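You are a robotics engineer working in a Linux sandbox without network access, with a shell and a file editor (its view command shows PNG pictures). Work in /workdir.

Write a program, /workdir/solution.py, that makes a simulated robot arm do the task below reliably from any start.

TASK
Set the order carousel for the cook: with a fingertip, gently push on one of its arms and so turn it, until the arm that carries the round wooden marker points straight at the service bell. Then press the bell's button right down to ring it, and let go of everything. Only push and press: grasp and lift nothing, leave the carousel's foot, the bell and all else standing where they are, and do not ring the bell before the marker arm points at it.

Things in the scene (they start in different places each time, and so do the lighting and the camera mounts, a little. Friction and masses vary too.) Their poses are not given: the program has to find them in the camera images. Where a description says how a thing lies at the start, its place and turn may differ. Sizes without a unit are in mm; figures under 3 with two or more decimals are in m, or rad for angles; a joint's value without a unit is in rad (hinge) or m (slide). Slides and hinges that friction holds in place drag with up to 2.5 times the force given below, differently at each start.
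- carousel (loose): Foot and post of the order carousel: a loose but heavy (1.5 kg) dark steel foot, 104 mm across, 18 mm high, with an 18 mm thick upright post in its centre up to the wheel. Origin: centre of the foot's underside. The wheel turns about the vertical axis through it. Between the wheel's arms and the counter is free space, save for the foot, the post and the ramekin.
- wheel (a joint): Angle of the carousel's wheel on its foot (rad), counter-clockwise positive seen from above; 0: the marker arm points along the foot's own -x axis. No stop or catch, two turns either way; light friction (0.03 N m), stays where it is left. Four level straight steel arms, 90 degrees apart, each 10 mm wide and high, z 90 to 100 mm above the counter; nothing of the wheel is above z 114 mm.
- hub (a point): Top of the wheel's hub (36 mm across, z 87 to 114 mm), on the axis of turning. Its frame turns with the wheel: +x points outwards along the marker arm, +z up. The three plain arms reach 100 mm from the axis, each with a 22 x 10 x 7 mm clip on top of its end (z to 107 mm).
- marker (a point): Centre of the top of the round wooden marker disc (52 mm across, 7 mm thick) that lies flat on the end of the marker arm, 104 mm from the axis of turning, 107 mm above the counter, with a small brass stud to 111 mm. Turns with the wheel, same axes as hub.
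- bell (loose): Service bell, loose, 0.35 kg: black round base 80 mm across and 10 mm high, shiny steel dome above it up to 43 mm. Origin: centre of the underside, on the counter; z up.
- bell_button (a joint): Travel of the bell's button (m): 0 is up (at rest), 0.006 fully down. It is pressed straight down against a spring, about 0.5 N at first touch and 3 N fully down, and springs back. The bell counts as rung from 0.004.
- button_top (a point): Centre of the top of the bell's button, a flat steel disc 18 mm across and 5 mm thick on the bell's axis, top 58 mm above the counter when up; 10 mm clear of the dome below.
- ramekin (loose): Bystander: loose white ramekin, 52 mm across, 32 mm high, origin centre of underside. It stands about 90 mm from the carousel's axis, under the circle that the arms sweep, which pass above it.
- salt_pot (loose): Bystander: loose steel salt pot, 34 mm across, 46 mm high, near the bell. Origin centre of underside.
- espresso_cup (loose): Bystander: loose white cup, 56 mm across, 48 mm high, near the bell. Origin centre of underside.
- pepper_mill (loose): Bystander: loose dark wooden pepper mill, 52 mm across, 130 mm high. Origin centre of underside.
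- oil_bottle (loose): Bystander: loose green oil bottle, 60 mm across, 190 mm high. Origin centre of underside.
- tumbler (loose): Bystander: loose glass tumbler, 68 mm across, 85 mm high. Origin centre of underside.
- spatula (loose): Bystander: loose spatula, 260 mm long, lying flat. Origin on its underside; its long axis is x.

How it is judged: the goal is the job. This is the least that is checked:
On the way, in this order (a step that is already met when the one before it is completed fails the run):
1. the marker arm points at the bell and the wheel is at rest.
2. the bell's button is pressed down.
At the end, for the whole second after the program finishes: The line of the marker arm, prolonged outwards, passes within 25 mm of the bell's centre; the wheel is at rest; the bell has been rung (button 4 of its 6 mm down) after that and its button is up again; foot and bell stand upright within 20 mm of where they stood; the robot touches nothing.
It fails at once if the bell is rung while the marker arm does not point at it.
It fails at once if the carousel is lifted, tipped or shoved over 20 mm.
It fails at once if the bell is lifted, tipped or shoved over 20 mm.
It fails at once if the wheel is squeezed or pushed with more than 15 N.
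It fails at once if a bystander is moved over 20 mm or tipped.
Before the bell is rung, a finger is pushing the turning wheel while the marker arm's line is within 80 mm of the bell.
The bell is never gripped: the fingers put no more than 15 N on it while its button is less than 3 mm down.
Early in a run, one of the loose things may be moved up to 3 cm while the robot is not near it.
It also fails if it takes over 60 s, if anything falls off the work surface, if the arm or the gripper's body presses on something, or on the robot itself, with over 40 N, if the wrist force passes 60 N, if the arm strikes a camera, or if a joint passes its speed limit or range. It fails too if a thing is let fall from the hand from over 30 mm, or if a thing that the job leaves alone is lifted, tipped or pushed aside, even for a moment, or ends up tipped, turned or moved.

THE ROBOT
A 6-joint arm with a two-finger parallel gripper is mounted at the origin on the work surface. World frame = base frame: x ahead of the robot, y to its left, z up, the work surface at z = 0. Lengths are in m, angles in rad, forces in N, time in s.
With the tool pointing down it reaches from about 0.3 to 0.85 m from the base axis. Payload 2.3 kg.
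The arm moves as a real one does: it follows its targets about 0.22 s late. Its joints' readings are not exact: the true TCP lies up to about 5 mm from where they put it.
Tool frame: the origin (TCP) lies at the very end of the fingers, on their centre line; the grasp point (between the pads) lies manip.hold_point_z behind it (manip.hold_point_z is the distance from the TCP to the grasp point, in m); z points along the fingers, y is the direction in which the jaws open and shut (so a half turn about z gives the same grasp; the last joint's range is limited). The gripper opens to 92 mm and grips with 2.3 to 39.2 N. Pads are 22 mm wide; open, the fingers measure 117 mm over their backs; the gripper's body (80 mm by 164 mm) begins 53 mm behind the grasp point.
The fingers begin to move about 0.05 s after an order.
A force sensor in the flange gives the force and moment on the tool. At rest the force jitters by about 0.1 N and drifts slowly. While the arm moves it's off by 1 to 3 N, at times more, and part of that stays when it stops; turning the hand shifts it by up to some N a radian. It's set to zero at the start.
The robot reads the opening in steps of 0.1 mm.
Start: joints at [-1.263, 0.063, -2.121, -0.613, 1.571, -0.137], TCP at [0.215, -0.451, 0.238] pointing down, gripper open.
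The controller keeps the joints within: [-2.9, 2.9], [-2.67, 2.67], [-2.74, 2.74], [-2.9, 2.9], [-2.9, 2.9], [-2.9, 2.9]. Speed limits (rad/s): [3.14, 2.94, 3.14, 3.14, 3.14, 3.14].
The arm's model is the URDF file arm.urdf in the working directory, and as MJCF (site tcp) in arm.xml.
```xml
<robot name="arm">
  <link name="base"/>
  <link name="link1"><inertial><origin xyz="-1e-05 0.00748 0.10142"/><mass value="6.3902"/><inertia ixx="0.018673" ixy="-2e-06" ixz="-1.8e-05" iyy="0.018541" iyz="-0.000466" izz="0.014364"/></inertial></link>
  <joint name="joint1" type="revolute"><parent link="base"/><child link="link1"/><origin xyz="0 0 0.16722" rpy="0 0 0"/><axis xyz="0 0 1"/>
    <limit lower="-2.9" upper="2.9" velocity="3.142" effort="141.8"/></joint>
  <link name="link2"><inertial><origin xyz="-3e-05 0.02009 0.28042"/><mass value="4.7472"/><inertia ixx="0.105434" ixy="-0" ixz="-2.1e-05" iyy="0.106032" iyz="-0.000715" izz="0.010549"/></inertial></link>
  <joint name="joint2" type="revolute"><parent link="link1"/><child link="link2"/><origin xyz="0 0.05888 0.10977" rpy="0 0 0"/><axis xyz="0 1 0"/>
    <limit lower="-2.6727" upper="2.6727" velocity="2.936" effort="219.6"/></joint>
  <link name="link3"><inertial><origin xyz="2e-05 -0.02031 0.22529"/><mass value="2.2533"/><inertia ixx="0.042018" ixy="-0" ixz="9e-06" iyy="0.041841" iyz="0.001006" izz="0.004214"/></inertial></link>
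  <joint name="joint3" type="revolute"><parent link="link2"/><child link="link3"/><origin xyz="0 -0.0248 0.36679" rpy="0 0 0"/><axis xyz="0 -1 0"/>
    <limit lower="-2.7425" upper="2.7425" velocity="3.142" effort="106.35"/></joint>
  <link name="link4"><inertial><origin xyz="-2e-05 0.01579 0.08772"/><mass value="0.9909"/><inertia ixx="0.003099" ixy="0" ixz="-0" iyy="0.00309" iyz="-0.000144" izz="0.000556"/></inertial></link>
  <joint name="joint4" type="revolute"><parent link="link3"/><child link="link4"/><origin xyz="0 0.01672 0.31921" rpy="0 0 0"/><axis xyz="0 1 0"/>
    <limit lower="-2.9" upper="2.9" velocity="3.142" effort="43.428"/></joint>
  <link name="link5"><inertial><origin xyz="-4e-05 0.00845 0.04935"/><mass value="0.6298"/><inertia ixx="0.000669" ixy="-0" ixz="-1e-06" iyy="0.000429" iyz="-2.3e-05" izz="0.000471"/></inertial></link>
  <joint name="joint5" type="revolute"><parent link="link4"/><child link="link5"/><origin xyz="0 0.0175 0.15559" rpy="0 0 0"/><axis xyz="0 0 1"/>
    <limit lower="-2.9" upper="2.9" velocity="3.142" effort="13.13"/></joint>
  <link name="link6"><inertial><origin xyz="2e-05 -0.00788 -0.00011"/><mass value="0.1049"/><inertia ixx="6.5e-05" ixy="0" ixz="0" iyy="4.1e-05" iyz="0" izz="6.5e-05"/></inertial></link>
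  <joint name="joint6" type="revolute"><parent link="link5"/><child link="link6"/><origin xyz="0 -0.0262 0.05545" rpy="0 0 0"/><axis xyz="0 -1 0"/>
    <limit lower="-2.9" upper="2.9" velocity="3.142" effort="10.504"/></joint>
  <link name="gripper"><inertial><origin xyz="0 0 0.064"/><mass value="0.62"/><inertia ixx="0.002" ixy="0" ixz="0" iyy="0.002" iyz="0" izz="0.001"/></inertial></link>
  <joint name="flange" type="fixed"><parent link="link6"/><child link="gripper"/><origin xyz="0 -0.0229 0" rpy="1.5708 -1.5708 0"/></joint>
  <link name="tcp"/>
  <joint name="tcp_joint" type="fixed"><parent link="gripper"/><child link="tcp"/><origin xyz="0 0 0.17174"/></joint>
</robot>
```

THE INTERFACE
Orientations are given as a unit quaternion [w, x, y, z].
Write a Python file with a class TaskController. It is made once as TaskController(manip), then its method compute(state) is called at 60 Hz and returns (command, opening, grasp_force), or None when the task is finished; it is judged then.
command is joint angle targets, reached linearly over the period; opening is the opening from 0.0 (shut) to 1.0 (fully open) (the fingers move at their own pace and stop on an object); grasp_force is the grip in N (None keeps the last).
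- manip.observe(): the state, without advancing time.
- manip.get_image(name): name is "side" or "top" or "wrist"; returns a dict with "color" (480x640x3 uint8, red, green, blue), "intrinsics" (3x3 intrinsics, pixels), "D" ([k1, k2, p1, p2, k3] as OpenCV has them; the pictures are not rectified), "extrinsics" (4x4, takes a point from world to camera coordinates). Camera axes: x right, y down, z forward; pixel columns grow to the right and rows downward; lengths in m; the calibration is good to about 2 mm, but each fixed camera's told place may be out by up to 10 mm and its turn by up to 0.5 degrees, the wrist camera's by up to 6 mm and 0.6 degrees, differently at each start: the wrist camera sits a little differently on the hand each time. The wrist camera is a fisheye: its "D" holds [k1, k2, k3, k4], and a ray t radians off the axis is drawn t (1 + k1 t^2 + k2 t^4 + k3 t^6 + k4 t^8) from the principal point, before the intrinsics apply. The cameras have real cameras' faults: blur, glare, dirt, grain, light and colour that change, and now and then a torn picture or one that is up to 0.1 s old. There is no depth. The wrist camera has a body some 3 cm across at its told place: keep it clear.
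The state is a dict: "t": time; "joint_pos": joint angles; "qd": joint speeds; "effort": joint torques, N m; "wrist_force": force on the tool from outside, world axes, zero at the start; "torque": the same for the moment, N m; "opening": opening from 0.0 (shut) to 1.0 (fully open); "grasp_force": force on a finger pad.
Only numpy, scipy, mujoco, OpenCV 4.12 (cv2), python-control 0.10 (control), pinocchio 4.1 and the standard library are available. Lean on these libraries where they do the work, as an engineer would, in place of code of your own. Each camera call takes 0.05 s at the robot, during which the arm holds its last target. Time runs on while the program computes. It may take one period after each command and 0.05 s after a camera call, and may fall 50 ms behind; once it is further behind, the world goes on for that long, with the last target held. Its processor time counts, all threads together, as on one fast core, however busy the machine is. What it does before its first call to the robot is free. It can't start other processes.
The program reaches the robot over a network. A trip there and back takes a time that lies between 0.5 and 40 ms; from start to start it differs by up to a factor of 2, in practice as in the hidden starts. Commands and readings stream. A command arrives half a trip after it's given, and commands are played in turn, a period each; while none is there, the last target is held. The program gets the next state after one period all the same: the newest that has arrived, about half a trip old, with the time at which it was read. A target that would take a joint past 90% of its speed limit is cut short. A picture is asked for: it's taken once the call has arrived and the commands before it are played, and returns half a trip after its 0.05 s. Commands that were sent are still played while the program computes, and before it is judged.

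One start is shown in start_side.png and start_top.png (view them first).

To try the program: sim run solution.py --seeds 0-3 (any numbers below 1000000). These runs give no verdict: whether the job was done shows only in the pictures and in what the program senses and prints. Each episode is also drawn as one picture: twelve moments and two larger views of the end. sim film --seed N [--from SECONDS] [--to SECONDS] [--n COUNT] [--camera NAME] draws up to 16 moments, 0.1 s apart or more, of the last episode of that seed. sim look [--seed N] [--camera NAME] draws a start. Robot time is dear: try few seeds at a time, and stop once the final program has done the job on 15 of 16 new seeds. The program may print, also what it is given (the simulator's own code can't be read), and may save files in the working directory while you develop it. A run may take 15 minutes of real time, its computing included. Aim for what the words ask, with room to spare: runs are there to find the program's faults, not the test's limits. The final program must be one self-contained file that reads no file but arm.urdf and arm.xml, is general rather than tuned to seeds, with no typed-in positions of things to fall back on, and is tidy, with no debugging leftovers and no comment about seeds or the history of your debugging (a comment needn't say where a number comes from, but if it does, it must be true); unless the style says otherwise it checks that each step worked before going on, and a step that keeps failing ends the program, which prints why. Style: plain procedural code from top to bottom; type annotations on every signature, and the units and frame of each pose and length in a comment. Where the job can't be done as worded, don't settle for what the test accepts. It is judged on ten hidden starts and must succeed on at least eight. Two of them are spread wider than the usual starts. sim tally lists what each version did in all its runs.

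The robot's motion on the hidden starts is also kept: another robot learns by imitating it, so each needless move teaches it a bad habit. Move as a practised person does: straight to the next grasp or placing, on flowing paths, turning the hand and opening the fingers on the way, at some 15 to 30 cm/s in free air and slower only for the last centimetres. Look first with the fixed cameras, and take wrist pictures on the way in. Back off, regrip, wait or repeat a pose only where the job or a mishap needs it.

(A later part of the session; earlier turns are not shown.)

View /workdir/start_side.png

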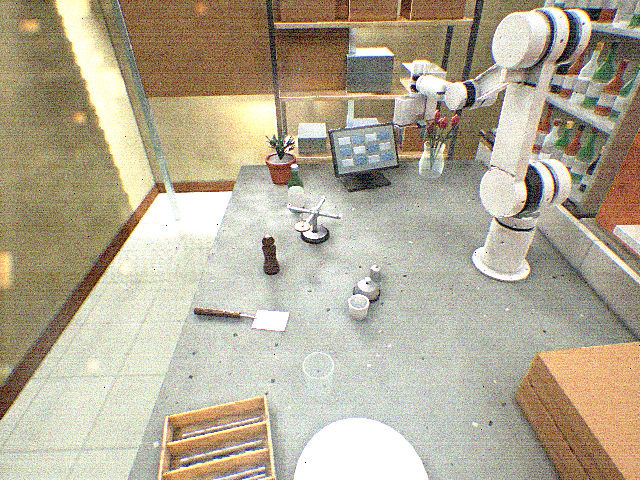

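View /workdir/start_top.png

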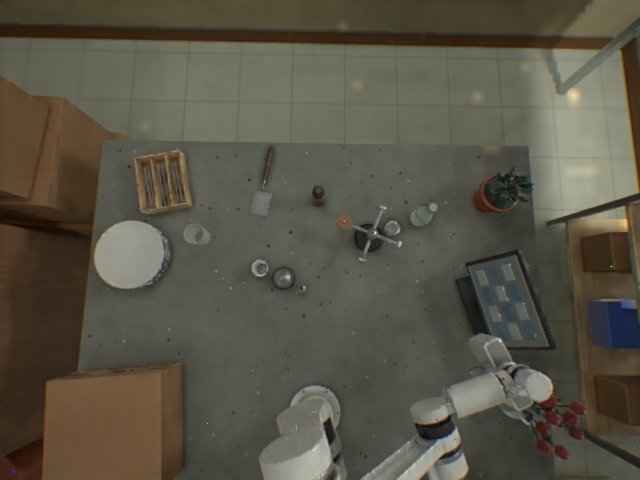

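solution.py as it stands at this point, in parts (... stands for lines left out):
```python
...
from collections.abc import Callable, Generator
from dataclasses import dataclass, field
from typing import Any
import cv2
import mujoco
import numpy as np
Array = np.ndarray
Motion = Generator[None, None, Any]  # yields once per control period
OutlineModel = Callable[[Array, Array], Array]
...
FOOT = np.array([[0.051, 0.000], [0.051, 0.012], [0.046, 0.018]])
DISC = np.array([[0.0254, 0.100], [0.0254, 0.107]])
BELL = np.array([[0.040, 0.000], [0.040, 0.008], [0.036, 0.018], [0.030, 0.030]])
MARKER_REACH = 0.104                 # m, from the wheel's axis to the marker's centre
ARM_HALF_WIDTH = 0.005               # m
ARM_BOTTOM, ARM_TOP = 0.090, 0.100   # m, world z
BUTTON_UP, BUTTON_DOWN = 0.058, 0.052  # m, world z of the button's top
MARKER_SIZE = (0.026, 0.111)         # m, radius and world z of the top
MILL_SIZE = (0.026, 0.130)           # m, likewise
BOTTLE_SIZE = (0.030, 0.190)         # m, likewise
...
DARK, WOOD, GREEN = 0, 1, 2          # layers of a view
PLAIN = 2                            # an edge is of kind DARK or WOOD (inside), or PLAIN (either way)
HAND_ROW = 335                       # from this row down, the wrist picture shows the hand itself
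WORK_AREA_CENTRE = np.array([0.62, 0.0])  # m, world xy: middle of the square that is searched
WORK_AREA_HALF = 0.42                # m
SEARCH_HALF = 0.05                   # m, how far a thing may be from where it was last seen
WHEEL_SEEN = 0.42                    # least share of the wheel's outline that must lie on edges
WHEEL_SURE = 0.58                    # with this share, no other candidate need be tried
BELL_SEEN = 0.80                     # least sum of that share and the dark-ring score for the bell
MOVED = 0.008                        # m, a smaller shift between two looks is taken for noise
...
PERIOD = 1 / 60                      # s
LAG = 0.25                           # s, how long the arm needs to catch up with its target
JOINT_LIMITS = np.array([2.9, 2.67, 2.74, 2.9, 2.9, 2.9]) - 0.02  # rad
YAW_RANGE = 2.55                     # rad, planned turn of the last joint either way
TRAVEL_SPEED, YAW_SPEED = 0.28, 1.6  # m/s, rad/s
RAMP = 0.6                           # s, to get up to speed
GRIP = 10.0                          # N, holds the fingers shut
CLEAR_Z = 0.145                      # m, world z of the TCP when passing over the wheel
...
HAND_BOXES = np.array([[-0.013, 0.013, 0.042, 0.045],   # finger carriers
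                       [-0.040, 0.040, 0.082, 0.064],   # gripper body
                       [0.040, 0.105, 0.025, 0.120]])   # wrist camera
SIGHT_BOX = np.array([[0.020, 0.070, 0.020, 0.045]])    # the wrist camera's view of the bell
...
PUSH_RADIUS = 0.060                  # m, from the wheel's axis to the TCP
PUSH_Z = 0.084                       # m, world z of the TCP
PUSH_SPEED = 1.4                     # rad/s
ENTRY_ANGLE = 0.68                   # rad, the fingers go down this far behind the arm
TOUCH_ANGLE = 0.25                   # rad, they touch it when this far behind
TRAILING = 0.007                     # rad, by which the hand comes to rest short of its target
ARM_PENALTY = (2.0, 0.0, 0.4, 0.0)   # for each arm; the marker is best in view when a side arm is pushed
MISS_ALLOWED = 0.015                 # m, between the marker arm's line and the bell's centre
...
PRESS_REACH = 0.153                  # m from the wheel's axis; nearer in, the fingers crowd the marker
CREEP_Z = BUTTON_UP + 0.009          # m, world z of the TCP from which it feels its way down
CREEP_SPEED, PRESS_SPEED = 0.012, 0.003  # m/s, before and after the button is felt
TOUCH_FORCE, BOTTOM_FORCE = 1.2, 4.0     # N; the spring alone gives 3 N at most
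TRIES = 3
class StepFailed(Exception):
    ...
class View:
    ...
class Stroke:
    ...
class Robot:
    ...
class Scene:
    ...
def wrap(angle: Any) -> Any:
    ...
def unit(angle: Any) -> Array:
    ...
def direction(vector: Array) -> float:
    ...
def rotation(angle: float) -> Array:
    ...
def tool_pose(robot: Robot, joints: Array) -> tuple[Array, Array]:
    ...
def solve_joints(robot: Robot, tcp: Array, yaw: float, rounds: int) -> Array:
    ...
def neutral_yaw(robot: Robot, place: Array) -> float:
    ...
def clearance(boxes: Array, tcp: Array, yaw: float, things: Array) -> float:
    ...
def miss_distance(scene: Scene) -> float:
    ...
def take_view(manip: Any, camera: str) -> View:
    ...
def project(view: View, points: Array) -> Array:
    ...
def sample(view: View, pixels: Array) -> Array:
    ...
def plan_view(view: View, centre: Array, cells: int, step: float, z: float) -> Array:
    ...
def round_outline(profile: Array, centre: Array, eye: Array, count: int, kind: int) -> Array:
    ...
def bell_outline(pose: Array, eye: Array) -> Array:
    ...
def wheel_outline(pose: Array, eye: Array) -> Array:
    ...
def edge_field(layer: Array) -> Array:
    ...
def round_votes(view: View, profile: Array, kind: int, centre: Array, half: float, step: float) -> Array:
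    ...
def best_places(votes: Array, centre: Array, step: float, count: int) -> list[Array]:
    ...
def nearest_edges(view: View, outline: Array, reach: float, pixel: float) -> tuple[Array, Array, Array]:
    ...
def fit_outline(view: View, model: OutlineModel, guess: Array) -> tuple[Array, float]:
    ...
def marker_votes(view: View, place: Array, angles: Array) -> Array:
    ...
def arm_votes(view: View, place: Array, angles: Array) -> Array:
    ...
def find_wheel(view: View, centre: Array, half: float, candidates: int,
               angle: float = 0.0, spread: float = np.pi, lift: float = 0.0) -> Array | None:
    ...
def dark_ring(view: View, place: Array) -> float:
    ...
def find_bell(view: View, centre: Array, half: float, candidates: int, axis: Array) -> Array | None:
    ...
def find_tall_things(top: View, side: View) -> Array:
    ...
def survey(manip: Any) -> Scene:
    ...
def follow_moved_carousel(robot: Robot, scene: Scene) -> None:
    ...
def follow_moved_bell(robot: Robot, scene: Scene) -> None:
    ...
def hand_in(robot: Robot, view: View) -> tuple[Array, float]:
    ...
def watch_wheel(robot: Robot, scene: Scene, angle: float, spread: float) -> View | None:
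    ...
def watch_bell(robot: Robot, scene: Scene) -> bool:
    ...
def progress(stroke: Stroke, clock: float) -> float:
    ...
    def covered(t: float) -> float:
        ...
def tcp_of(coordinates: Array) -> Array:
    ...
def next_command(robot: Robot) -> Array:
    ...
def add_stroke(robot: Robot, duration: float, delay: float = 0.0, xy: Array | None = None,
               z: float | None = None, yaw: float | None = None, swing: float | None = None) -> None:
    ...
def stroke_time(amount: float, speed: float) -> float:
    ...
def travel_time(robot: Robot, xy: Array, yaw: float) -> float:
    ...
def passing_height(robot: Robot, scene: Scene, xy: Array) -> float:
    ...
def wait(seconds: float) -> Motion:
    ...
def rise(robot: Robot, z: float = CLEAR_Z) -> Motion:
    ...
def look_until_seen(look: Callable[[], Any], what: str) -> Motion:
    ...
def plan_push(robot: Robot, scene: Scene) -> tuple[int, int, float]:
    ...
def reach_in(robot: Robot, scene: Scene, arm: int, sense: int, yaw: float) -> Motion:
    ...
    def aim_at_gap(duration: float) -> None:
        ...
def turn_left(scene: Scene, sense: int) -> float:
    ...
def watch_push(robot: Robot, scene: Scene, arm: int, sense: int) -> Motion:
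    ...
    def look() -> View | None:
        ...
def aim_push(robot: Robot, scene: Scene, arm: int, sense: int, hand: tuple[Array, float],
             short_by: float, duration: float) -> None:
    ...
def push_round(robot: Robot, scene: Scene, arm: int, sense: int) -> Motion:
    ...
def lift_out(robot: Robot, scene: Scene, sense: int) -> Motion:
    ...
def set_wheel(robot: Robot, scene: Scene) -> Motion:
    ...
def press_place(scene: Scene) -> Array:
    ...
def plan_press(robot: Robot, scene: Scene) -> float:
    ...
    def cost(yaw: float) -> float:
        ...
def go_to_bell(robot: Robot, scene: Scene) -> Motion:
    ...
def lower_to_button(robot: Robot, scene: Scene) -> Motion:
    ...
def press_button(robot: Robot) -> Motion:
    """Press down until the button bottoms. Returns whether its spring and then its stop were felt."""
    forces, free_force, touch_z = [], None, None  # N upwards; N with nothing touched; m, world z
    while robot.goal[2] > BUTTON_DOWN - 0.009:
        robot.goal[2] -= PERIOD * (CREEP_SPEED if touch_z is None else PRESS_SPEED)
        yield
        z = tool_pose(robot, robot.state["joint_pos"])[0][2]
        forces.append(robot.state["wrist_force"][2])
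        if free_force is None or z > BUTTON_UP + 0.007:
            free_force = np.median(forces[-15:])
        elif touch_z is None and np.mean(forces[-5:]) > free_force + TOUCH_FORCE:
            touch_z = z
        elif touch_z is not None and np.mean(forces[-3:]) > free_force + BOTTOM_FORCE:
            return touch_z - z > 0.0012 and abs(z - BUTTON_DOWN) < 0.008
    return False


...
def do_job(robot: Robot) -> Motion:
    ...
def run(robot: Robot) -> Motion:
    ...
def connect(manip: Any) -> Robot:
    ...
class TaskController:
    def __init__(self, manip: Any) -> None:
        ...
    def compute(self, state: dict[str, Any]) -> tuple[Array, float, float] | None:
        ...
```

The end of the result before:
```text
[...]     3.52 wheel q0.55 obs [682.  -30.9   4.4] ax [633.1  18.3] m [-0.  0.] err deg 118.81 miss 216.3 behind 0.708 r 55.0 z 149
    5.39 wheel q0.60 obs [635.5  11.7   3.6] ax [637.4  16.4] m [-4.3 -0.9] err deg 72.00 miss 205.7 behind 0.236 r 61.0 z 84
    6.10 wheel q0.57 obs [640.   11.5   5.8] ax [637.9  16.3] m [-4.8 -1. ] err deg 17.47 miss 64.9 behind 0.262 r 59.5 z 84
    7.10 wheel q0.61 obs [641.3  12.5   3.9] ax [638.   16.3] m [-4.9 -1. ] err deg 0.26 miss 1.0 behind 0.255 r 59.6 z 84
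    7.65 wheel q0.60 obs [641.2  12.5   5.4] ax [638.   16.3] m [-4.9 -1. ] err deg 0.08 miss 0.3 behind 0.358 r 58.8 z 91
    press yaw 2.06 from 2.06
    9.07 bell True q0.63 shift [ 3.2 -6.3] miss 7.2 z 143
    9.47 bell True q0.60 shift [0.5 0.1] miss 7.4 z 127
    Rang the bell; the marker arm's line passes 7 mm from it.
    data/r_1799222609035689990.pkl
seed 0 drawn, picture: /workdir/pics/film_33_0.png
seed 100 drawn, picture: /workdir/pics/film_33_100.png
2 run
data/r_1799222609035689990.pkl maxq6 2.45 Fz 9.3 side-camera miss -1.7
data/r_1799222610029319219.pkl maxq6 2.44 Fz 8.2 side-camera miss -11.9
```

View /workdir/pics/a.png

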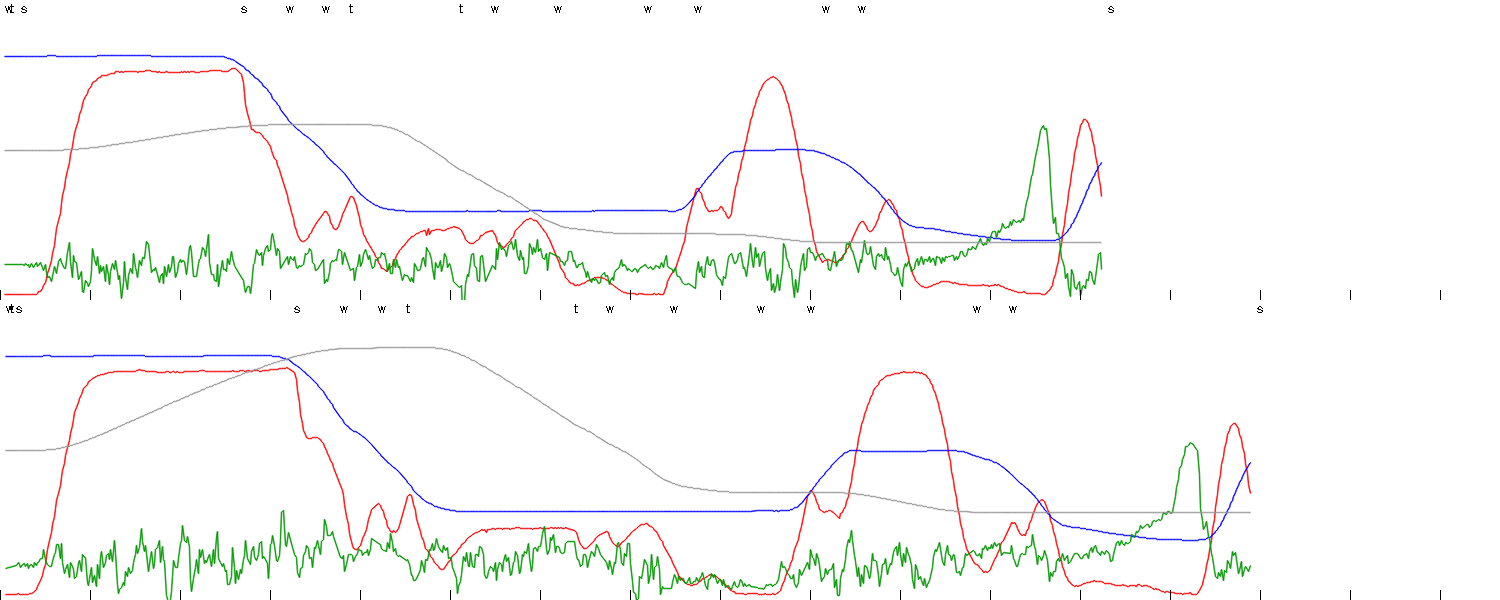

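```bash
cd /workdir; cat solution.py | sed -n '1,135p;470,760p'
```

```text
"""Turn the order carousel until its marker arm points at the bell, then ring the bell.

The fixed cameras find the things. The shut fingers dip in behind one arm and push it
round, the hand turning with the wheel so that the wrist camera keeps watching it.
The button is then pressed by feel.

Lengths are in m, angles in rad, times in s and forces in N. Positions are in the world
frame, and level angles run counter-clockwise from world +x, unless a comment says otherwise.
The fingers always point straight down; "yaw" is the level angle of the tool's x axis,
which is the side that the wrist camera is on.
"""
from collections.abc import Callable, Generator
from dataclasses import dataclass, field
from typing import Any

import cv2
import mujoco
import numpy as np

Array = np.ndarray
Motion = Generator[None, None, Any]  # yields once per control period
OutlineModel = Callable[[Array, Array], Array]

# ---- The things. A profile lists (radius, height above the counter) of a round body, m.
FOOT = np.array([[0.051, 0.000], [0.051, 0.012], [0.046, 0.018]])
DISC = np.array([[0.0254, 0.100], [0.0254, 0.107]])
BELL = np.array([[0.040, 0.000], [0.040, 0.008], [0.036, 0.018], [0.030, 0.030]])
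MARKER_REACH = 0.104                 # m, from the wheel's axis to the marker's centre
ARM_HALF_WIDTH = 0.005               # m
ARM_BOTTOM, ARM_TOP = 0.090, 0.100   # m, world z
BUTTON_UP, BUTTON_DOWN = 0.058, 0.052  # m, world z of the button's top
MARKER_SIZE = (0.026, 0.111)         # m, radius and world z of the top
MILL_SIZE = (0.026, 0.130)           # m, likewise
BOTTLE_SIZE = (0.030, 0.190)         # m, likewise

# ---- Seeing.
DARK, WOOD, GREEN = 0, 1, 2          # layers of a view
PLAIN = 2                            # an edge is of kind DARK or WOOD (inside), or PLAIN (either way)
HAND_ROW = 335                       # from this row down, the wrist picture shows the hand itself
WORK_AREA_CENTRE = np.array([0.62, 0.0])  # m, world xy: middle of the square that is searched
WORK_AREA_HALF = 0.42                # m
SEARCH_HALF = 0.05                   # m, how far a thing may be from where it was last seen
WHEEL_SEEN = 0.42                    # least share of the wheel's outline that must lie on edges
WHEEL_SURE = 0.58                    # with this share, no other candidate need be tried
BELL_SEEN = 0.80                     # least sum of that share and the dark-ring score for the bell
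MOVED = 0.008                        # m, a smaller shift between two looks is taken for noise

# ---- Moving.
PERIOD = 1 / 60                      # s
LAG = 0.25                           # s, how long the arm needs to catch up with its target
JOINT_LIMITS = np.array([2.9, 2.67, 2.74, 2.9, 2.9, 2.9]) - 0.02  # rad
YAW_RANGE = 2.55                     # rad, planned turn of the last joint either way
TRAVEL_SPEED, YAW_SPEED = 0.28, 1.6  # m/s, rad/s
RAMP = 0.6                           # s, to get up to speed
GRIP = 10.0                          # N, holds the fingers shut
CLEAR_Z = 0.145                      # m, world z of the TCP when passing over the wheel
# Boxes round the hand: (x from, x to, half width in y, height of the underside above the TCP),
# tool frame, m.
HAND_BOXES = np.array([[-0.013, 0.013, 0.042, 0.045],   # finger carriers
                       [-0.040, 0.040, 0.082, 0.064],   # gripper body
                       [0.040, 0.105, 0.025, 0.120]])   # wrist camera
SIGHT_BOX = np.array([[0.020, 0.070, 0.020, 0.045]])    # the wrist camera's view of the bell

# ---- Pushing the wheel.
PUSH_RADIUS = 0.060                  # m, from the wheel's axis to the TCP
PUSH_Z = 0.084                       # m, world z of the TCP
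PUSH_SPEED = 1.4                     # rad/s
ENTRY_ANGLE = 0.68                   # rad, the fingers go down this far behind the arm
TOUCH_ANGLE = 0.25                   # rad, they touch it when this far behind
TRAILING = 0.007                     # rad, by which the hand comes to rest short of its target
ARM_PENALTY = (2.0, 0.0, 0.4, 0.0)   # for each arm; the marker is best in view when a side arm is pushed
MISS_ALLOWED = 0.015                 # m, between the marker arm's line and the bell's centre

# ---- Pressing the button.
PRESS_REACH = 0.153                  # m from the wheel's axis; nearer in, the fingers crowd the marker
CREEP_Z = BUTTON_UP + 0.009          # m, world z of the TCP from which it feels its way down
CREEP_SPEED, PRESS_SPEED = 0.012, 0.003  # m/s, before and after the button is felt
TOUCH_FORCE, BOTTOM_FORCE = 1.2, 4.0     # N; the spring alone gives 3 N at most
TRIES = 3


class StepFailed(Exception):
    """A step kept failing; the message says why."""


@dataclass
class View:
    layers: Array      # per pixel: darkness, woodiness and greenness, in log units
    intrinsics: Array
    distortion: Array
    extrinsics: Array  # world to camera
    eye: Array         # m, world xyz of the camera


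@dataclass
class Stroke:
    change: Array      # of the hand's coordinates
    start: float       # s, on the robot's clock
    duration: float    # s
    ramp: float        # s


@dataclass
class Robot:
    """The hand's coordinates are (x, y, z, yaw, swing), in m and rad, world frame: the TCP
    lies PUSH_RADIUS from (x, y) in the direction `swing`, so an arc is a change of swing.
    They are commanded as a sum of smooth strokes, which may overlap."""
    manip: Any
    model: mujoco.MjModel
    data: mujoco.MjData
    state: dict[str, Any]
    joints: Array      # rad, last commanded
    goal: Array        # the hand's coordinates once all strokes are done
    camera_at: Array   # m, the wrist camera's told place in the tool frame
    strokes: list[Stroke] = field(default_factory=list)
    clock: float = 0.0  # s of commands sent


@dataclass
class Scene:
    axis: Array        # m, world xy of the wheel's axis
    angle: float       # rad, direction of the marker arm
    to_bell: Array     # m, world axes, from the wheel's axis to the bell's
    tall: Array        # m, a row of (world x, y, radius, height) for the mill and the bottle
    top_bell: Array    # m, world xy of the bell as the top camera has it
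    side_axis: Array | None  # m, world xy of the wheel's axis as the side camera has it
    lift: float = 0.0  # m, how much higher than it is the wheel seems to the wrist camera
    mount_error: Array = field(default_factory=lambda: np.zeros(2))  # m, along and across yaw
    sightings: list[Array] = field(default_factory=list)  # (axis x, y, yaw, uncertainty in m)


# ============================================================ Geometry

def wrap(angle: Any) -> Any:
    return (angle + np.pi) % (2 * np.pi) - np.pi
    view = take_view(robot.manip, "wrist")
    yaw = hand_in(robot, view)[1]
    pose = find_wheel(view, scene.axis + rotation(yaw) @ scene.mount_error, SEARCH_HALF, 4, angle, spread, scene.lift)
    if pose is None:
        return None
    state = robot.manip.observe()
    (now, turn), (soon, turn_soon) = (tool_pose(robot, state["joint_pos"] + dt * state["qd"]) for dt in (0, 0.05))
    drift = np.linalg.norm((soon - now + (turn_soon - turn) @ robot.camera_at)[:2])  # m, if the picture is old
    scene.sightings.append(np.r_[pose[:2], yaw, 0.001 + drift])
    rows, values = [np.c_[np.zeros((2, 2)), np.eye(2)] / 0.005], [np.zeros(2)]
    for x, y, yaw_then, uncertainty in scene.sightings:
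        rows.append(np.c_[np.eye(2), rotation(yaw_then)] / uncertainty)
        values.append(np.array([x, y]) / uncertainty)
    scene.axis, scene.mount_error = np.linalg.lstsq(np.vstack(rows), np.hstack(values))[0].reshape(2, 2)
    scene.angle, scene.lift = pose[2:]
    return view


def watch_bell(robot: Robot, scene: Scene) -> bool:
    """Update the bell's place from a wrist picture."""
    view = take_view(robot.manip, "wrist")
    place = find_bell(view, scene.axis + scene.to_bell, SEARCH_HALF, 4, scene.axis)
    if place is not None:
        scene.to_bell = place - rotation(hand_in(robot, view)[1]) @ scene.mount_error - scene.axis
    return place is not None


# ============================================================ Moving

def progress(stroke: Stroke, clock: float) -> float:
    """The share of a stroke that is done: steady speed between two cosine ramps."""
    def covered(t: float) -> float:
        if t > stroke.ramp:
            return t - stroke.ramp / 2
        return (t - stroke.ramp / np.pi * np.sin(np.pi * t / stroke.ramp)) / 2

    elapsed = min(max(clock - stroke.start, 0.0), stroke.duration)
    whole = stroke.duration - stroke.ramp
    if elapsed < stroke.duration / 2:
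        return covered(elapsed) / whole
    return 1 - covered(stroke.duration - elapsed) / whole


def tcp_of(coordinates: Array) -> Array:
    """World xyz (m) of the TCP for the hand's coordinates."""
    return np.r_[coordinates[:2] + PUSH_RADIUS * unit(coordinates[4]), coordinates[2]]


def next_command(robot: Robot) -> Array:
    """Joint targets (rad) for the next period."""
    robot.clock += PERIOD
    robot.strokes = [s for s in robot.strokes if s.start + s.duration > robot.clock]
    now = robot.goal - sum(s.change * (1 - progress(s, robot.clock)) for s in robot.strokes)
    robot.joints = solve_joints(robot, tcp_of(now), now[3], 2).clip(-JOINT_LIMITS, JOINT_LIMITS)
    return robot.joints


def add_stroke(robot: Robot, duration: float, delay: float = 0.0, xy: Array | None = None,
               z: float | None = None, yaw: float | None = None, swing: float | None = None) -> None:
    """Bring the TCP to world `xy` and `z` (m) and the hand to `yaw` and `swing`, where given,
    on top of the strokes under way."""
    goal = robot.goal.copy()
    for index, value in ((2, z), (3, yaw), (4, swing)):
        if value is not None:
            goal[index] = value
    if xy is not None:
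        goal[:2] = xy - PUSH_RADIUS * unit(goal[4])
    robot.strokes.append(Stroke(goal - robot.goal, robot.clock + delay, duration, min(RAMP, duration / 2)))
    robot.goal = goal


def stroke_time(amount: float, speed: float) -> float:
    """Duration (s) of a stroke over `amount` (m or rad) at no more than `speed` (that per s)."""
    cruise = abs(amount) / speed
    return cruise + RAMP if cruise > RAMP else max(0.5, 2 * np.sqrt(cruise * RAMP))


def travel_time(robot: Robot, xy: Array, yaw: float) -> float:
    """Duration (s) of a stroke that takes the TCP to world `xy` (m) and the hand to `yaw`."""
    return max(stroke_time(np.linalg.norm(xy - tcp_of(robot.goal)[:2]), TRAVEL_SPEED),
               stroke_time(yaw - robot.goal[3], YAW_SPEED))


def passing_height(robot: Robot, scene: Scene, xy: Array) -> float:
    """World z (m) at which the TCP clears everything on the straight way to world `xy` (m)."""
    way = np.linspace(tcp_of(robot.goal)[:2], xy, 20)[:, None]
    passed = np.linalg.norm(way - scene.tall[:, :2], axis=2).min(axis=0) < scene.tall[:, 2] + 0.04
    return max([CLEAR_Z, *(scene.tall[passed, 3] + 0.025)])


def wait(seconds: float) -> Motion:
    """Let the strokes play."""
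    for _ in range(round(seconds / PERIOD)):
        yield


def rise(robot: Robot, z: float = CLEAR_Z) -> Motion:
    """Go straight up until the TCP is at least at world `z` (m)."""
    add_stroke(robot, 0.8, z=max(robot.goal[2], z))
    yield from wait(0.8)


def look_until_seen(look: Callable[[], Any], what: str) -> Motion:
    for _ in range(3 * TRIES):
        if seen := look():
            return seen
        yield from wait(0.1)
    raise StepFailed(f"the wrist camera does not show the {what}")


# ============================================================ Turning the wheel

def plan_push(robot: Robot, scene: Scene) -> tuple[int, int, float]:
    """Which arm to push (quarter turns from the marker arm), which way (+1 is counter-clockwise),
    and the yaw to enter at, with the camera over the hub."""
    neutral = neutral_yaw(robot, scene.axis)
    plans = []
    for sense in (1, -1):
        turn = sense * (direction(scene.to_bell) - scene.angle) % (2 * np.pi)
        sweep = sense * (turn + ENTRY_ANGLE - TOUCH_ANGLE)
        marker_path = scene.axis + MARKER_REACH * unit(scene.angle + sense * np.linspace(0, turn, 30))
        gaps = np.linalg.norm(marker_path[:, None] - scene.tall[:, :2], axis=2) - scene.tall[:, 2]
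        blocked = gaps.min() < MARKER_SIZE[0] / 2
        for arm in range(4):
            yaw = scene.angle + arm * np.pi / 2 - sense * ENTRY_ANGLE + np.pi
            middle = wrap(yaw + sweep / 2 - neutral)
            yaw = neutral + middle - sweep / 2
            beyond_range = max(0.0, abs(middle) + abs(sweep) / 2 - YAW_RANGE)
            cost = 10 * turn + 0.5 * abs(yaw - robot.goal[3]) + ARM_PENALTY[arm] + 100 * (beyond_range + blocked)
            plans.append((cost, arm, sense, yaw))
    return min(plans)[1:]


def reach_in(robot: Robot, scene: Scene, arm: int, sense: int, yaw: float) -> Motion:
    """Bring the fingers down behind the arm. Returns False, still above the wheel, if the marker
    turns out not to be where the plan has it."""
    planned_angle = scene.angle
    tcp = tcp_of(robot.goal)
    robot.goal[4] = yaw + np.pi
    robot.goal[:2] = tcp[:2] - PUSH_RADIUS * unit(robot.goal[4])

    def aim_at_gap(duration: float) -> None:
        turned = wrap(scene.angle - planned_angle)
        swing = yaw + np.pi + turned
        add_stroke(robot, duration, xy=scene.axis + PUSH_RADIUS * unit(swing), yaw=yaw + turned, swing=swing)

    duration = max(1.2, travel_time(robot, scene.axis - PUSH_RADIUS * unit(yaw), yaw))
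    aim_at_gap(duration)
    add_stroke(robot, 1.3, delay=duration - 0.9, z=CLEAR_Z)
    yield from wait(duration - 0.45)
    follow_moved_carousel(robot, scene)
    aim_at_gap(0.5)
    yield from wait(0.45)
    yield from look_until_seen(lambda: watch_wheel(robot, scene, planned_angle, np.pi), "carousel")
    if abs(wrap(scene.angle - planned_angle)) > 0.3:
        yield from wait(0.5)
        return False
    extra = 8 * max(0.0, np.linalg.norm(scene.axis - robot.goal[:2]) - 0.012)  # s, for a large correction
    aim_at_gap(0.45 + extra)
    add_stroke(robot, 0.9, delay=extra, z=PUSH_Z)
    yield from wait(0.35 + extra)
    if watch_wheel(robot, scene, scene.angle, 0.3):
        aim_at_gap(0.4)
    yield from wait(0.25)
    return True


def turn_left(scene: Scene, sense: int) -> float:
    """The angle (rad) that the wheel has yet to be pushed through; negative once it is a little past."""
    return (sense * (direction(scene.to_bell) - scene.angle) + 1.0) % (2 * np.pi) - 1.0


def watch_push(robot: Robot, scene: Scene, arm: int, sense: int) -> Motion:
    """Update the wheel while it is pushed. Returns the TCP's world xy (m) and the yaw at that time."""
    def look() -> View | None:
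        finger = direction(tool_pose(robot, robot.state["joint_pos"])[0][:2] - scene.axis)
        pushed_to = finger + sense * TOUCH_ANGLE - arm * np.pi / 2
        if sense * wrap(pushed_to - scene.angle) > 0:
            scene.angle = pushed_to
        return watch_wheel(robot, scene, scene.angle, 0.45)

    view = yield from look_until_seen(look, "carousel")
    return hand_in(robot, view)


def aim_push(robot: Robot, scene: Scene, arm: int, sense: int, hand: tuple[Array, float],
             short_by: float, duration: float) -> None:
    """Carry the hand on round the axis, from where it was seen (`hand`: the TCP's world xy in m,
    and the yaw), until the marker is `short_by` rad from the bell."""
    spoke, yaw = hand[0] - scene.axis, hand[1]
    behind = sense * wrap(scene.angle + arm * np.pi / 2 - direction(spoke))
    slack = max(0.0, behind - TOUCH_ANGLE - 0.08)  # rad, before the fingers can touch the arm
    turn = sense * (turn_left(scene, sense) + slack - short_by)
    yaw = robot.goal[3] + wrap(yaw + turn - robot.goal[3])
    add_stroke(robot, duration, xy=scene.axis + rotation(turn) @ spoke, yaw=yaw, swing=yaw + np.pi)


def push_round(robot: Robot, scene: Scene, arm: int, sense: int) -> Motion:
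    """Push the arm round in one sweep that stops a little short, and finish on what the camera shows."""
    follow_moved_bell(robot, scene)
    sweep = sense * max(0.0, turn_left(scene, sense) + ENTRY_ANGLE - TOUCH_ANGLE - 0.17)
    duration = stroke_time(sweep, PUSH_SPEED)
    add_stroke(robot, duration, yaw=robot.goal[3] + sweep, swing=robot.goal[4] + sweep)
    if duration > 1.7:
        yield from wait(duration - 1.1)
        follow_moved_bell(robot, scene)
        yield from wait(0.3)
        hand = yield from watch_push(robot, scene, arm, sense)
        aim_push(robot, scene, arm, sense, hand, 0.12, 0.8)
        duration = 0.8
    yield from wait(duration - 0.15)
    hand = yield from watch_push(robot, scene, arm, sense)
    for _ in range(2 * TRIES):
        aim_push(robot, scene, arm, sense, hand, -TRAILING, 0.55)
        yield from wait(0.55 + LAG + 0.1)
        hand = yield from watch_push(robot, scene, arm, sense)
        if turn_left(scene, sense) < 0.018 or miss_distance(scene) < 0.005:
            return
    raise StepFailed("the wheel does not follow the fingers")


def lift_out(robot: Robot, scene: Scene, sense: int) -> Motion:
    """Ease off the arm and start to rise, then see that the wheel has stayed."""
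    add_stroke(robot, 0.4, swing=robot.goal[4] - sense * 0.13)
    add_stroke(robot, 0.75, delay=0.1, z=CLEAR_Z)
    yield from wait(0.5)
    for _ in range(2):  # one bad picture is no reason to go back in
        yield from look_until_seen(lambda: watch_wheel(robot, scene, scene.angle, 0.45), "carousel")
        if miss_distance(scene) < MISS_ALLOWED / 2:
            return
        yield from wait(0.1)


def set_wheel(robot: Robot, scene: Scene) -> Motion:
    """One go at turning the marker to the bell; the hand is left rising out of the wheel."""
    arm, sense, yaw = plan_push(robot, scene)
    if (yield from reach_in(robot, scene, arm, sense, yaw)):
        try:
            yield from push_round(robot, scene, arm, sense)
        except StepFailed as failure:
            print(f"Push broken off: {failure}.")
        yield from lift_out(robot, scene, sense)


# ============================================================ Ringing the bell

def press_place(scene: Scene) -> Array:
    """World xy (m) of the TCP on the button: its middle, or a little outwards if the marker is very near."""
    outwards = np.clip(PRESS_REACH - np.linalg.norm(scene.to_bell), 0.0, 0.009)
    return scene.axis + scene.to_bell + outwards * unit(direction(scene.to_bell))


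def plan_press(robot: Robot, scene: Scene) -> float:
    """The nearest yaw at which the hand, with the button down, is clear of the marker and the tall things."""
    bell = press_place(scene)
    tcp = np.r_[bell, BUTTON_DOWN]
    things = np.vstack([scene.tall, np.r_[scene.axis + MARKER_REACH * unit(scene.angle), MARKER_SIZE]])
    neutral = neutral_yaw(robot, bell)
    yaws = np.clip(robot.goal[3] + np.arange(-60, 61) * 0.08, neutral - YAW_RANGE - 0.2, neutral + YAW_RANGE + 0.2)

    def cost(yaw: float) -> float:
        tight = max(0.0, 0.025 - clearance(HAND_BOXES, tcp, yaw, things))
        hidden = clearance(SIGHT_BOX, tcp, yaw, things) < 0
        return abs(yaw - robot.goal[3]) + 400 * tight + 3 * hidden

    return min(yaws, key=cost)


def go_to_bell(robot: Robot, scene: Scene) -> Motion:
    """Travel to above the bell, over whatever is on the way, and find it with the wrist camera."""
    bell, yaw = press_place(scene), plan_press(robot, scene)
    duration = max(0.9, travel_time(robot, bell, yaw))
    height = passing_height(robot, scene, bell)
    if height > CLEAR_Z:
        add_stroke(robot, 0.6, z=height)
        yield from wait(0.3)
    add_stroke(robot, duration, xy=bell, yaw=yaw)
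    add_stroke(robot, 0.8, delay=duration - 0.35, z=0.125)
    yield from wait(duration + 0.05)
    yield from look_until_seen(lambda: watch_bell(robot, scene), "bell")


def lower_to_button(robot: Robot, scene: Scene) -> Motion:
    """Come down to just above the button, with a last look on the way."""
    add_stroke(robot, 0.4, xy=press_place(scene))
    add_stroke(robot, 0.9, z=CREEP_Z)
    yield from wait(0.35)
    if watch_bell(robot, scene):
        add_stroke(robot, 0.4, xy=press_place(scene))
    yield from wait(0.45)
```

```bash
cd /workdir; python - <<'E'
s=open('solution.py').read()
def R(a,b,n=1):
    global s
    assert s.count(a)==n,(a,s.count(a))
    s=s.replace(a,b)
R("of a round body, m.\n","of a round body, m.\n# The foot and the disc are a little under their stated sizes, as their edges appear in the pictures.\n")
R('''DARK, WOOD, GREEN = 0, 1, 2          # layers of a view
PLAIN = 2                            # an edge is of kind DARK or WOOD (inside), or PLAIN (either way)
''','''DARK, WOOD = 0, 1                    # layers of a view, and kinds of edge: darker or woodier inside
PLAIN = -1                           # kind of an edge that may be darker on either side
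''')
R('''def unit(''','''def wrap_ahead(angle: float) -> float:
    """The angle (rad) read as a turn forwards, unless it is less than 1 rad backwards."""
    return (angle + 1.0) % (2 * np.pi) - 1.0


def unit(''')
R("    return (sense * (direction(scene.to_bell) - scene.angle) + 1.0) % (2 * np.pi) - 1.0\n","    return wrap_ahead(sense * (direction(scene.to_bell) - scene.angle))\n")
R("sense * wrap(pushed_to - scene.angle) > 0","wrap_ahead(sense * (pushed_to - scene.angle)) > 0")
R("TRAILING = ","SWEEP_SHORT, AIMED_SHORT = 0.17, 0.12  # rad left for the last stroke, before and after a look at the contact\nAIM_TOLERANCE = 0.018                # rad\nEASE_OFF = 0.13                      # rad, the fingers draw back this far as they rise\nTRAILING = ")
R("TOUCH_ANGLE - 0.17)","TOUCH_ANGLE - SWEEP_SHORT)")
R("hand, 0.12, 0.8)","hand, AIMED_SHORT, 0.8)")
R("< 0.018 or miss_distance(scene) < 0.005:","< AIM_TOLERANCE or miss_distance(scene) < MISS_ALLOWED / 3:")
R("sense * 0.13)","sense * EASE_OFF)")
R("CREEP_Z = ","HOVER_Z = 0.125                      # m, world z of the TCP while the bell is looked for\nCREEP_Z = ")
R("z=0.125)","z=HOVER_Z)")
R("TRIES = 3\n","\nTRIES = 3\n")
R("clearance(HAND_BOXES, tcp, yaw, things))\n","clearance(HAND_BOXES, tcp, yaw, things))  # m short of a roomy gap\n")
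R("scene.tall[:, 2] + 0.04\n","scene.tall[:, 2] + 0.04  # m\n")
R("np.eye(2)] / 0.005], [np.zeros(2)]","np.eye(2)] / 0.005], [np.zeros(2)]  # a mount error of some 0.005 m")
R("            return touch_z - z > 0.0012 and abs(z - BUTTON_DOWN) < 0.008\n","            return touch_z - z > 0.0012 and abs(z - BUTTON_DOWN) < 0.008  # m\n")
open('solution.py','w').write(s)
E
awk 'length>120' solution.py; sim run solution.py --seeds 200-203; sim run solution.py --seeds 204-207
```

```text
seed 200: ran (13.41 s)
  peaks (forces smoothed over 0.04 s; joint_speed as a share of its limit): {'wrist_N': 8.49, 'joint_speed': 0.44}
  printed:
    Rang the bell; the marker arm's line passes 2 mm from it.
seed 201: ran (13.62 s)
  peaks (forces smoothed over 0.04 s; joint_speed as a share of its limit): {'wrist_N': 9.12, 'joint_speed': 0.51}
  printed:
    Rang the bell; the marker arm's line passes 1 mm from it.
seed 202: ran (14.58 s)
  peaks (forces smoothed over 0.04 s; joint_speed as a share of its limit): {'wrist_N': 6.92, 'joint_speed': 0.53}
  printed:
    Rang the bell; the marker arm's line passes 3 mm from it.
seed 203: ran (13.21 s)
  peaks (forces smoothed over 0.04 s; joint_speed as a share of its limit): {'wrist_N': 9.03, 'joint_speed': 0.41}
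  printed:
    Rang the bell; the marker arm's line passes 3 mm from it.
seed 200 drawn, picture: /workdir/pics/film_37_200.png
seed 201 drawn, picture: /workdir/pics/film_37_201.png
seed 202 drawn, picture: /workdir/pics/film_37_202.png
seed 203 drawn, picture: /workdir/pics/film_37_203.png
4 run
seed 204: ran (13.0 s)
  peaks (forces smoothed over 0.04 s; joint_speed as a share of its limit): {'wrist_N': 9.25, 'joint_speed': 0.38}
  printed:
    Rang the bell; the marker arm's line passes 0 mm from it.
seed 205: ran (13.63 s)
  peaks (forces smoothed over 0.04 s; joint_speed as a share of its limit): {'wrist_N': 8.27, 'joint_speed': 0.45}
  printed:
    Rang the bell; the marker arm's line passes 1 mm from it.
seed 206: ran (13.24 s)
  peaks (forces smoothed over 0.04 s; joint_speed as a share of its limit): {'wrist_N': 7.61, 'joint_speed': 0.45}
  printed:
    Rang the bell; the marker arm's line passes 2 mm from it.
seed 207: ran (15.34 s)
  peaks (forces smoothed over 0.04 s; joint_speed as a share of its limit): {'wrist_N': 8.63, 'joint_speed': 0.49}
  printed:
    Rang the bell; the marker arm's line passes 4 mm from it.
seed 204 drawn, picture: /workdir/pics/film_41_204.png
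seed 205 drawn, picture: /workdir/pics/film_41_205.png
seed 206 drawn, picture: /workdir/pics/film_41_206.png
seed 207 drawn, picture: /workdir/pics/film_41_207.png
4 run
```

```bash
cd /workdir; sim run solution.py --seeds 208-211 | grep -v drawn; sim run solution.py --seeds 212-215 | grep -v drawn; sim tally
python - <<'E'
import cv2,glob,numpy as np
ims=[cv2.imread(glob.glob(f'/workdir/pics/film_*_{s}.png')[0])[675:] for s in range(200,216)]
T=[cv2.resize(np.hstack([i[130:330,230:400],i[120:320,740:1050]]),None,fx=1.3,fy=1.3,interpolation=cv2.INTER_CUBIC) for i in ims]
T+=[T[0]*0]*2
cv2.imwrite('/workdir/pics/a.png',np.vstack([np.hstack(T[i:i+3]) for i in range(0,18,3)]))
E
```

View /workdir/pics/a.png

```text
seed 208: ran (13.48 s)
  peaks (forces smoothed over 0.04 s; joint_speed as a share of its limit): {'wrist_N': 8.27, 'joint_speed': 0.49}
  printed:
    Rang the bell; the marker arm's line passes 2 mm from it.
seed 209: ran (12.97 s)
  peaks (forces smoothed over 0.04 s; joint_speed as a share of its limit): {'wrist_N': 8.24, 'joint_speed': 0.45}
  printed:
    Rang the bell; the marker arm's line passes 5 mm from it.
seed 210: ran (12.13 s)
  peaks (forces smoothed over 0.04 s; joint_speed as a share of its limit): {'wrist_N': 6.96, 'joint_speed': 0.37}
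  printed:
    Rang the bell; the marker arm's line passes 6 mm from it.
seed 211: ran (13.4 s)
  peaks (forces smoothed over 0.04 s; joint_speed as a share of its limit): {'wrist_N': 9.07, 'joint_speed': 0.5}
  printed:
    Rang the bell; the marker arm's line passes 2 mm from it.
4 run
seed 212: ran (13.54 s)
  peaks (forces smoothed over 0.04 s; joint_speed as a share of its limit): {'wrist_N': 9.02, 'joint_speed': 0.5}
  printed:
    Rang the bell; the marker arm's line passes 2 mm from it.
seed 213: ran (14.13 s)
  peaks (forces smoothed over 0.04 s; joint_speed as a share of its limit): {'wrist_N': 8.25, 'joint_speed': 0.49}
  printed:
    Rang the bell; the marker arm's line passes 0 mm from it.
seed 214: ran (14.38 s)
  peaks (forces smoothed over 0.04 s; joint_speed as a share of its limit): {'wrist_N': 8.59, 'joint_speed': 0.46}
  printed:
    Rang the bell; the marker arm's line passes 0 mm from it.
seed 215: ran (13.24 s)
  peaks (forces smoothed over 0.04 s; joint_speed as a share of its limit): {'wrist_N': 7.65, 'joint_speed': 0.44}
  printed:
    Rang the bell; the marker arm's line passes 4 mm from it.
4 run
version 1, grab.py: 8 runs, on seeds 0-7; peak wrist force 0 N, highest fall 0 mm, largest shift of a thing to be left alone 0 mm
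version 2, grab.py: 8 runs, on seeds 8-15; peak wrist force 0 N, highest fall 0 mm, largest shift of a thing to be left alone 0 mm
version 3, proto.py: 3 runs, on seeds 0-2; peak wrist force 16 N, highest fall 0 mm, largest shift of a thing to be left alone 1 mm
version 4, dbg.py: 3 runs, on seeds 3,9,12; peak wrist force 12 N, highest fall 0 mm, largest shift of a thing to be left alone 1 mm
version 5, fa.py: 1 runs, on seeds 16; peak wrist force 8 N, highest fall 0 mm, largest shift of a thing to be left alone 1 mm
version 6, fb.py: 1 runs, on seeds 17; peak wrist force 9 N, highest fall 0 mm, largest shift of a thing to be left alone 1 mm
version 7, fc.py: 1 runs, on seeds 18; peak wrist force 8 N, highest fall 0 mm, largest shift of a thing to be left alone 0 mm
version 8, fd.py: 1 runs, on seeds 19; peak wrist force 8 N, highest fall 0 mm, largest shift of a thing to be left alone 1 mm
version 9, solution.py: 4 runs, on seeds 100-103; peak wrist force 8 N, highest fall 0 mm, largest shift of a thing to be left alone 1 mm
version 10, dbg.py: 1 runs, on seeds 100; peak wrist force 3 N, highest fall 0 mm, largest shift of a thing to be left alone 0 mm
version 11, dbg.py: 2 runs, on seeds 0,100; peak wrist force 10 N, highest fall 0 mm, largest shift of a thing to be left alone 1 mm
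version 12, solution.py as it stands: 16 runs, on seeds 200-215; peak wrist force 9 N, highest fall 0 mm, largest shift of a thing to be left alone 1 mm
```

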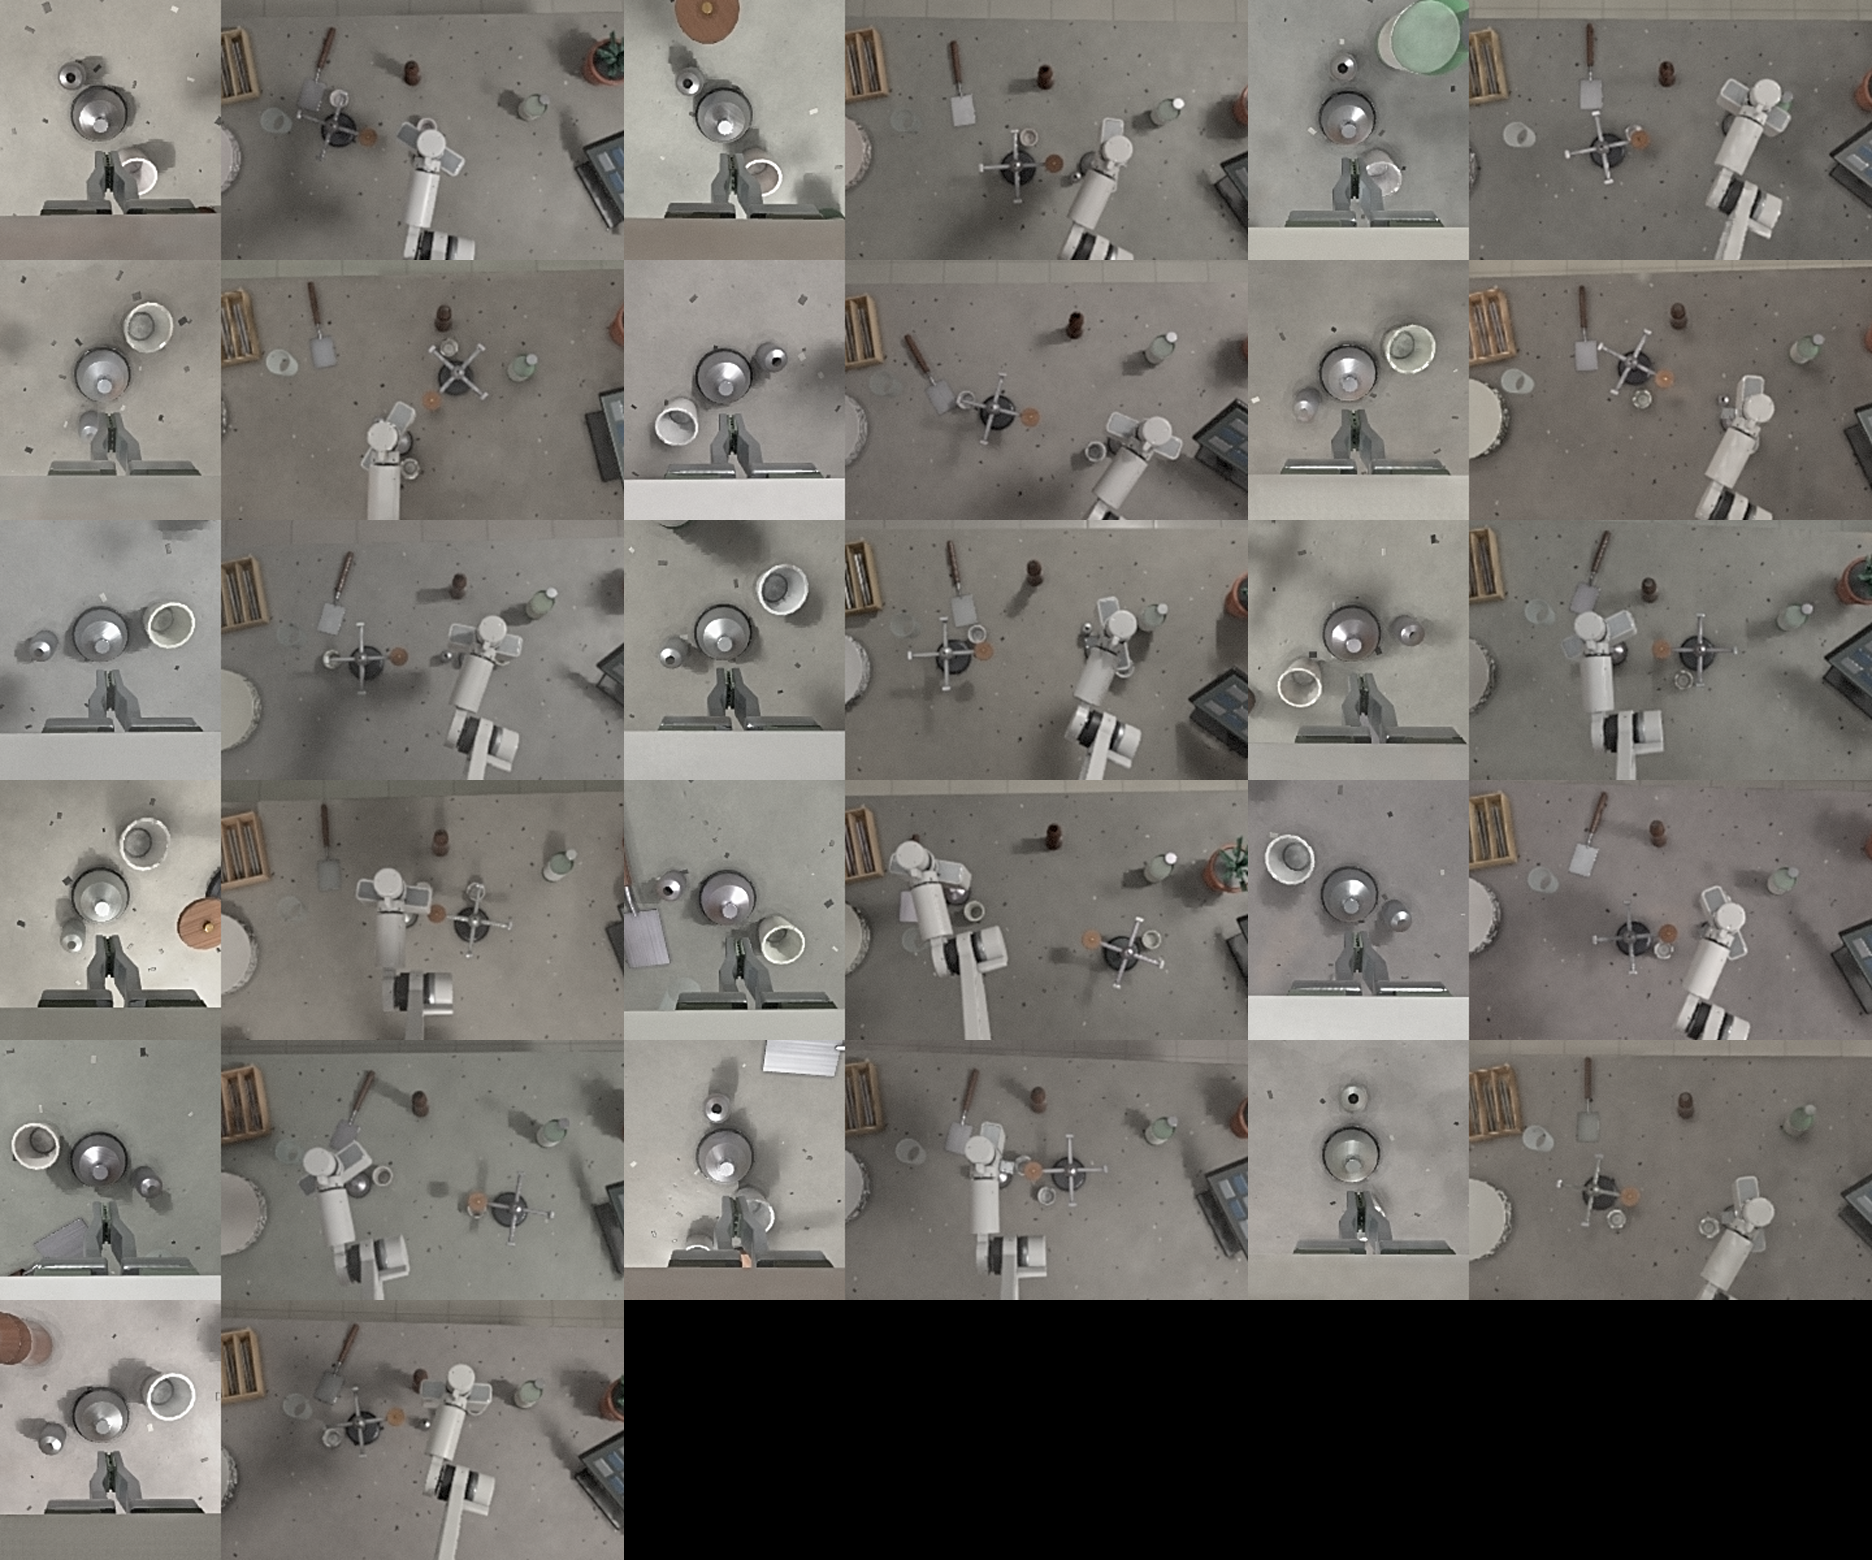

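```bash
cd /workdir; rm -rf data __pycache__ grab.py per.py proto.py dbg*.py f[abcd].py t[1-6].py v.py plot.py; ls; sim tally | tail -1
```

```text
arm.urdf
arm.xml
pics
solution.py
start_side.png
start_top.png
version 12, solution.py as it stands: 16 runs, on seeds 200-215; peak wrist force 9 N, highest fall 0 mm, largest shift of a thing to be left alone 1 mm
```

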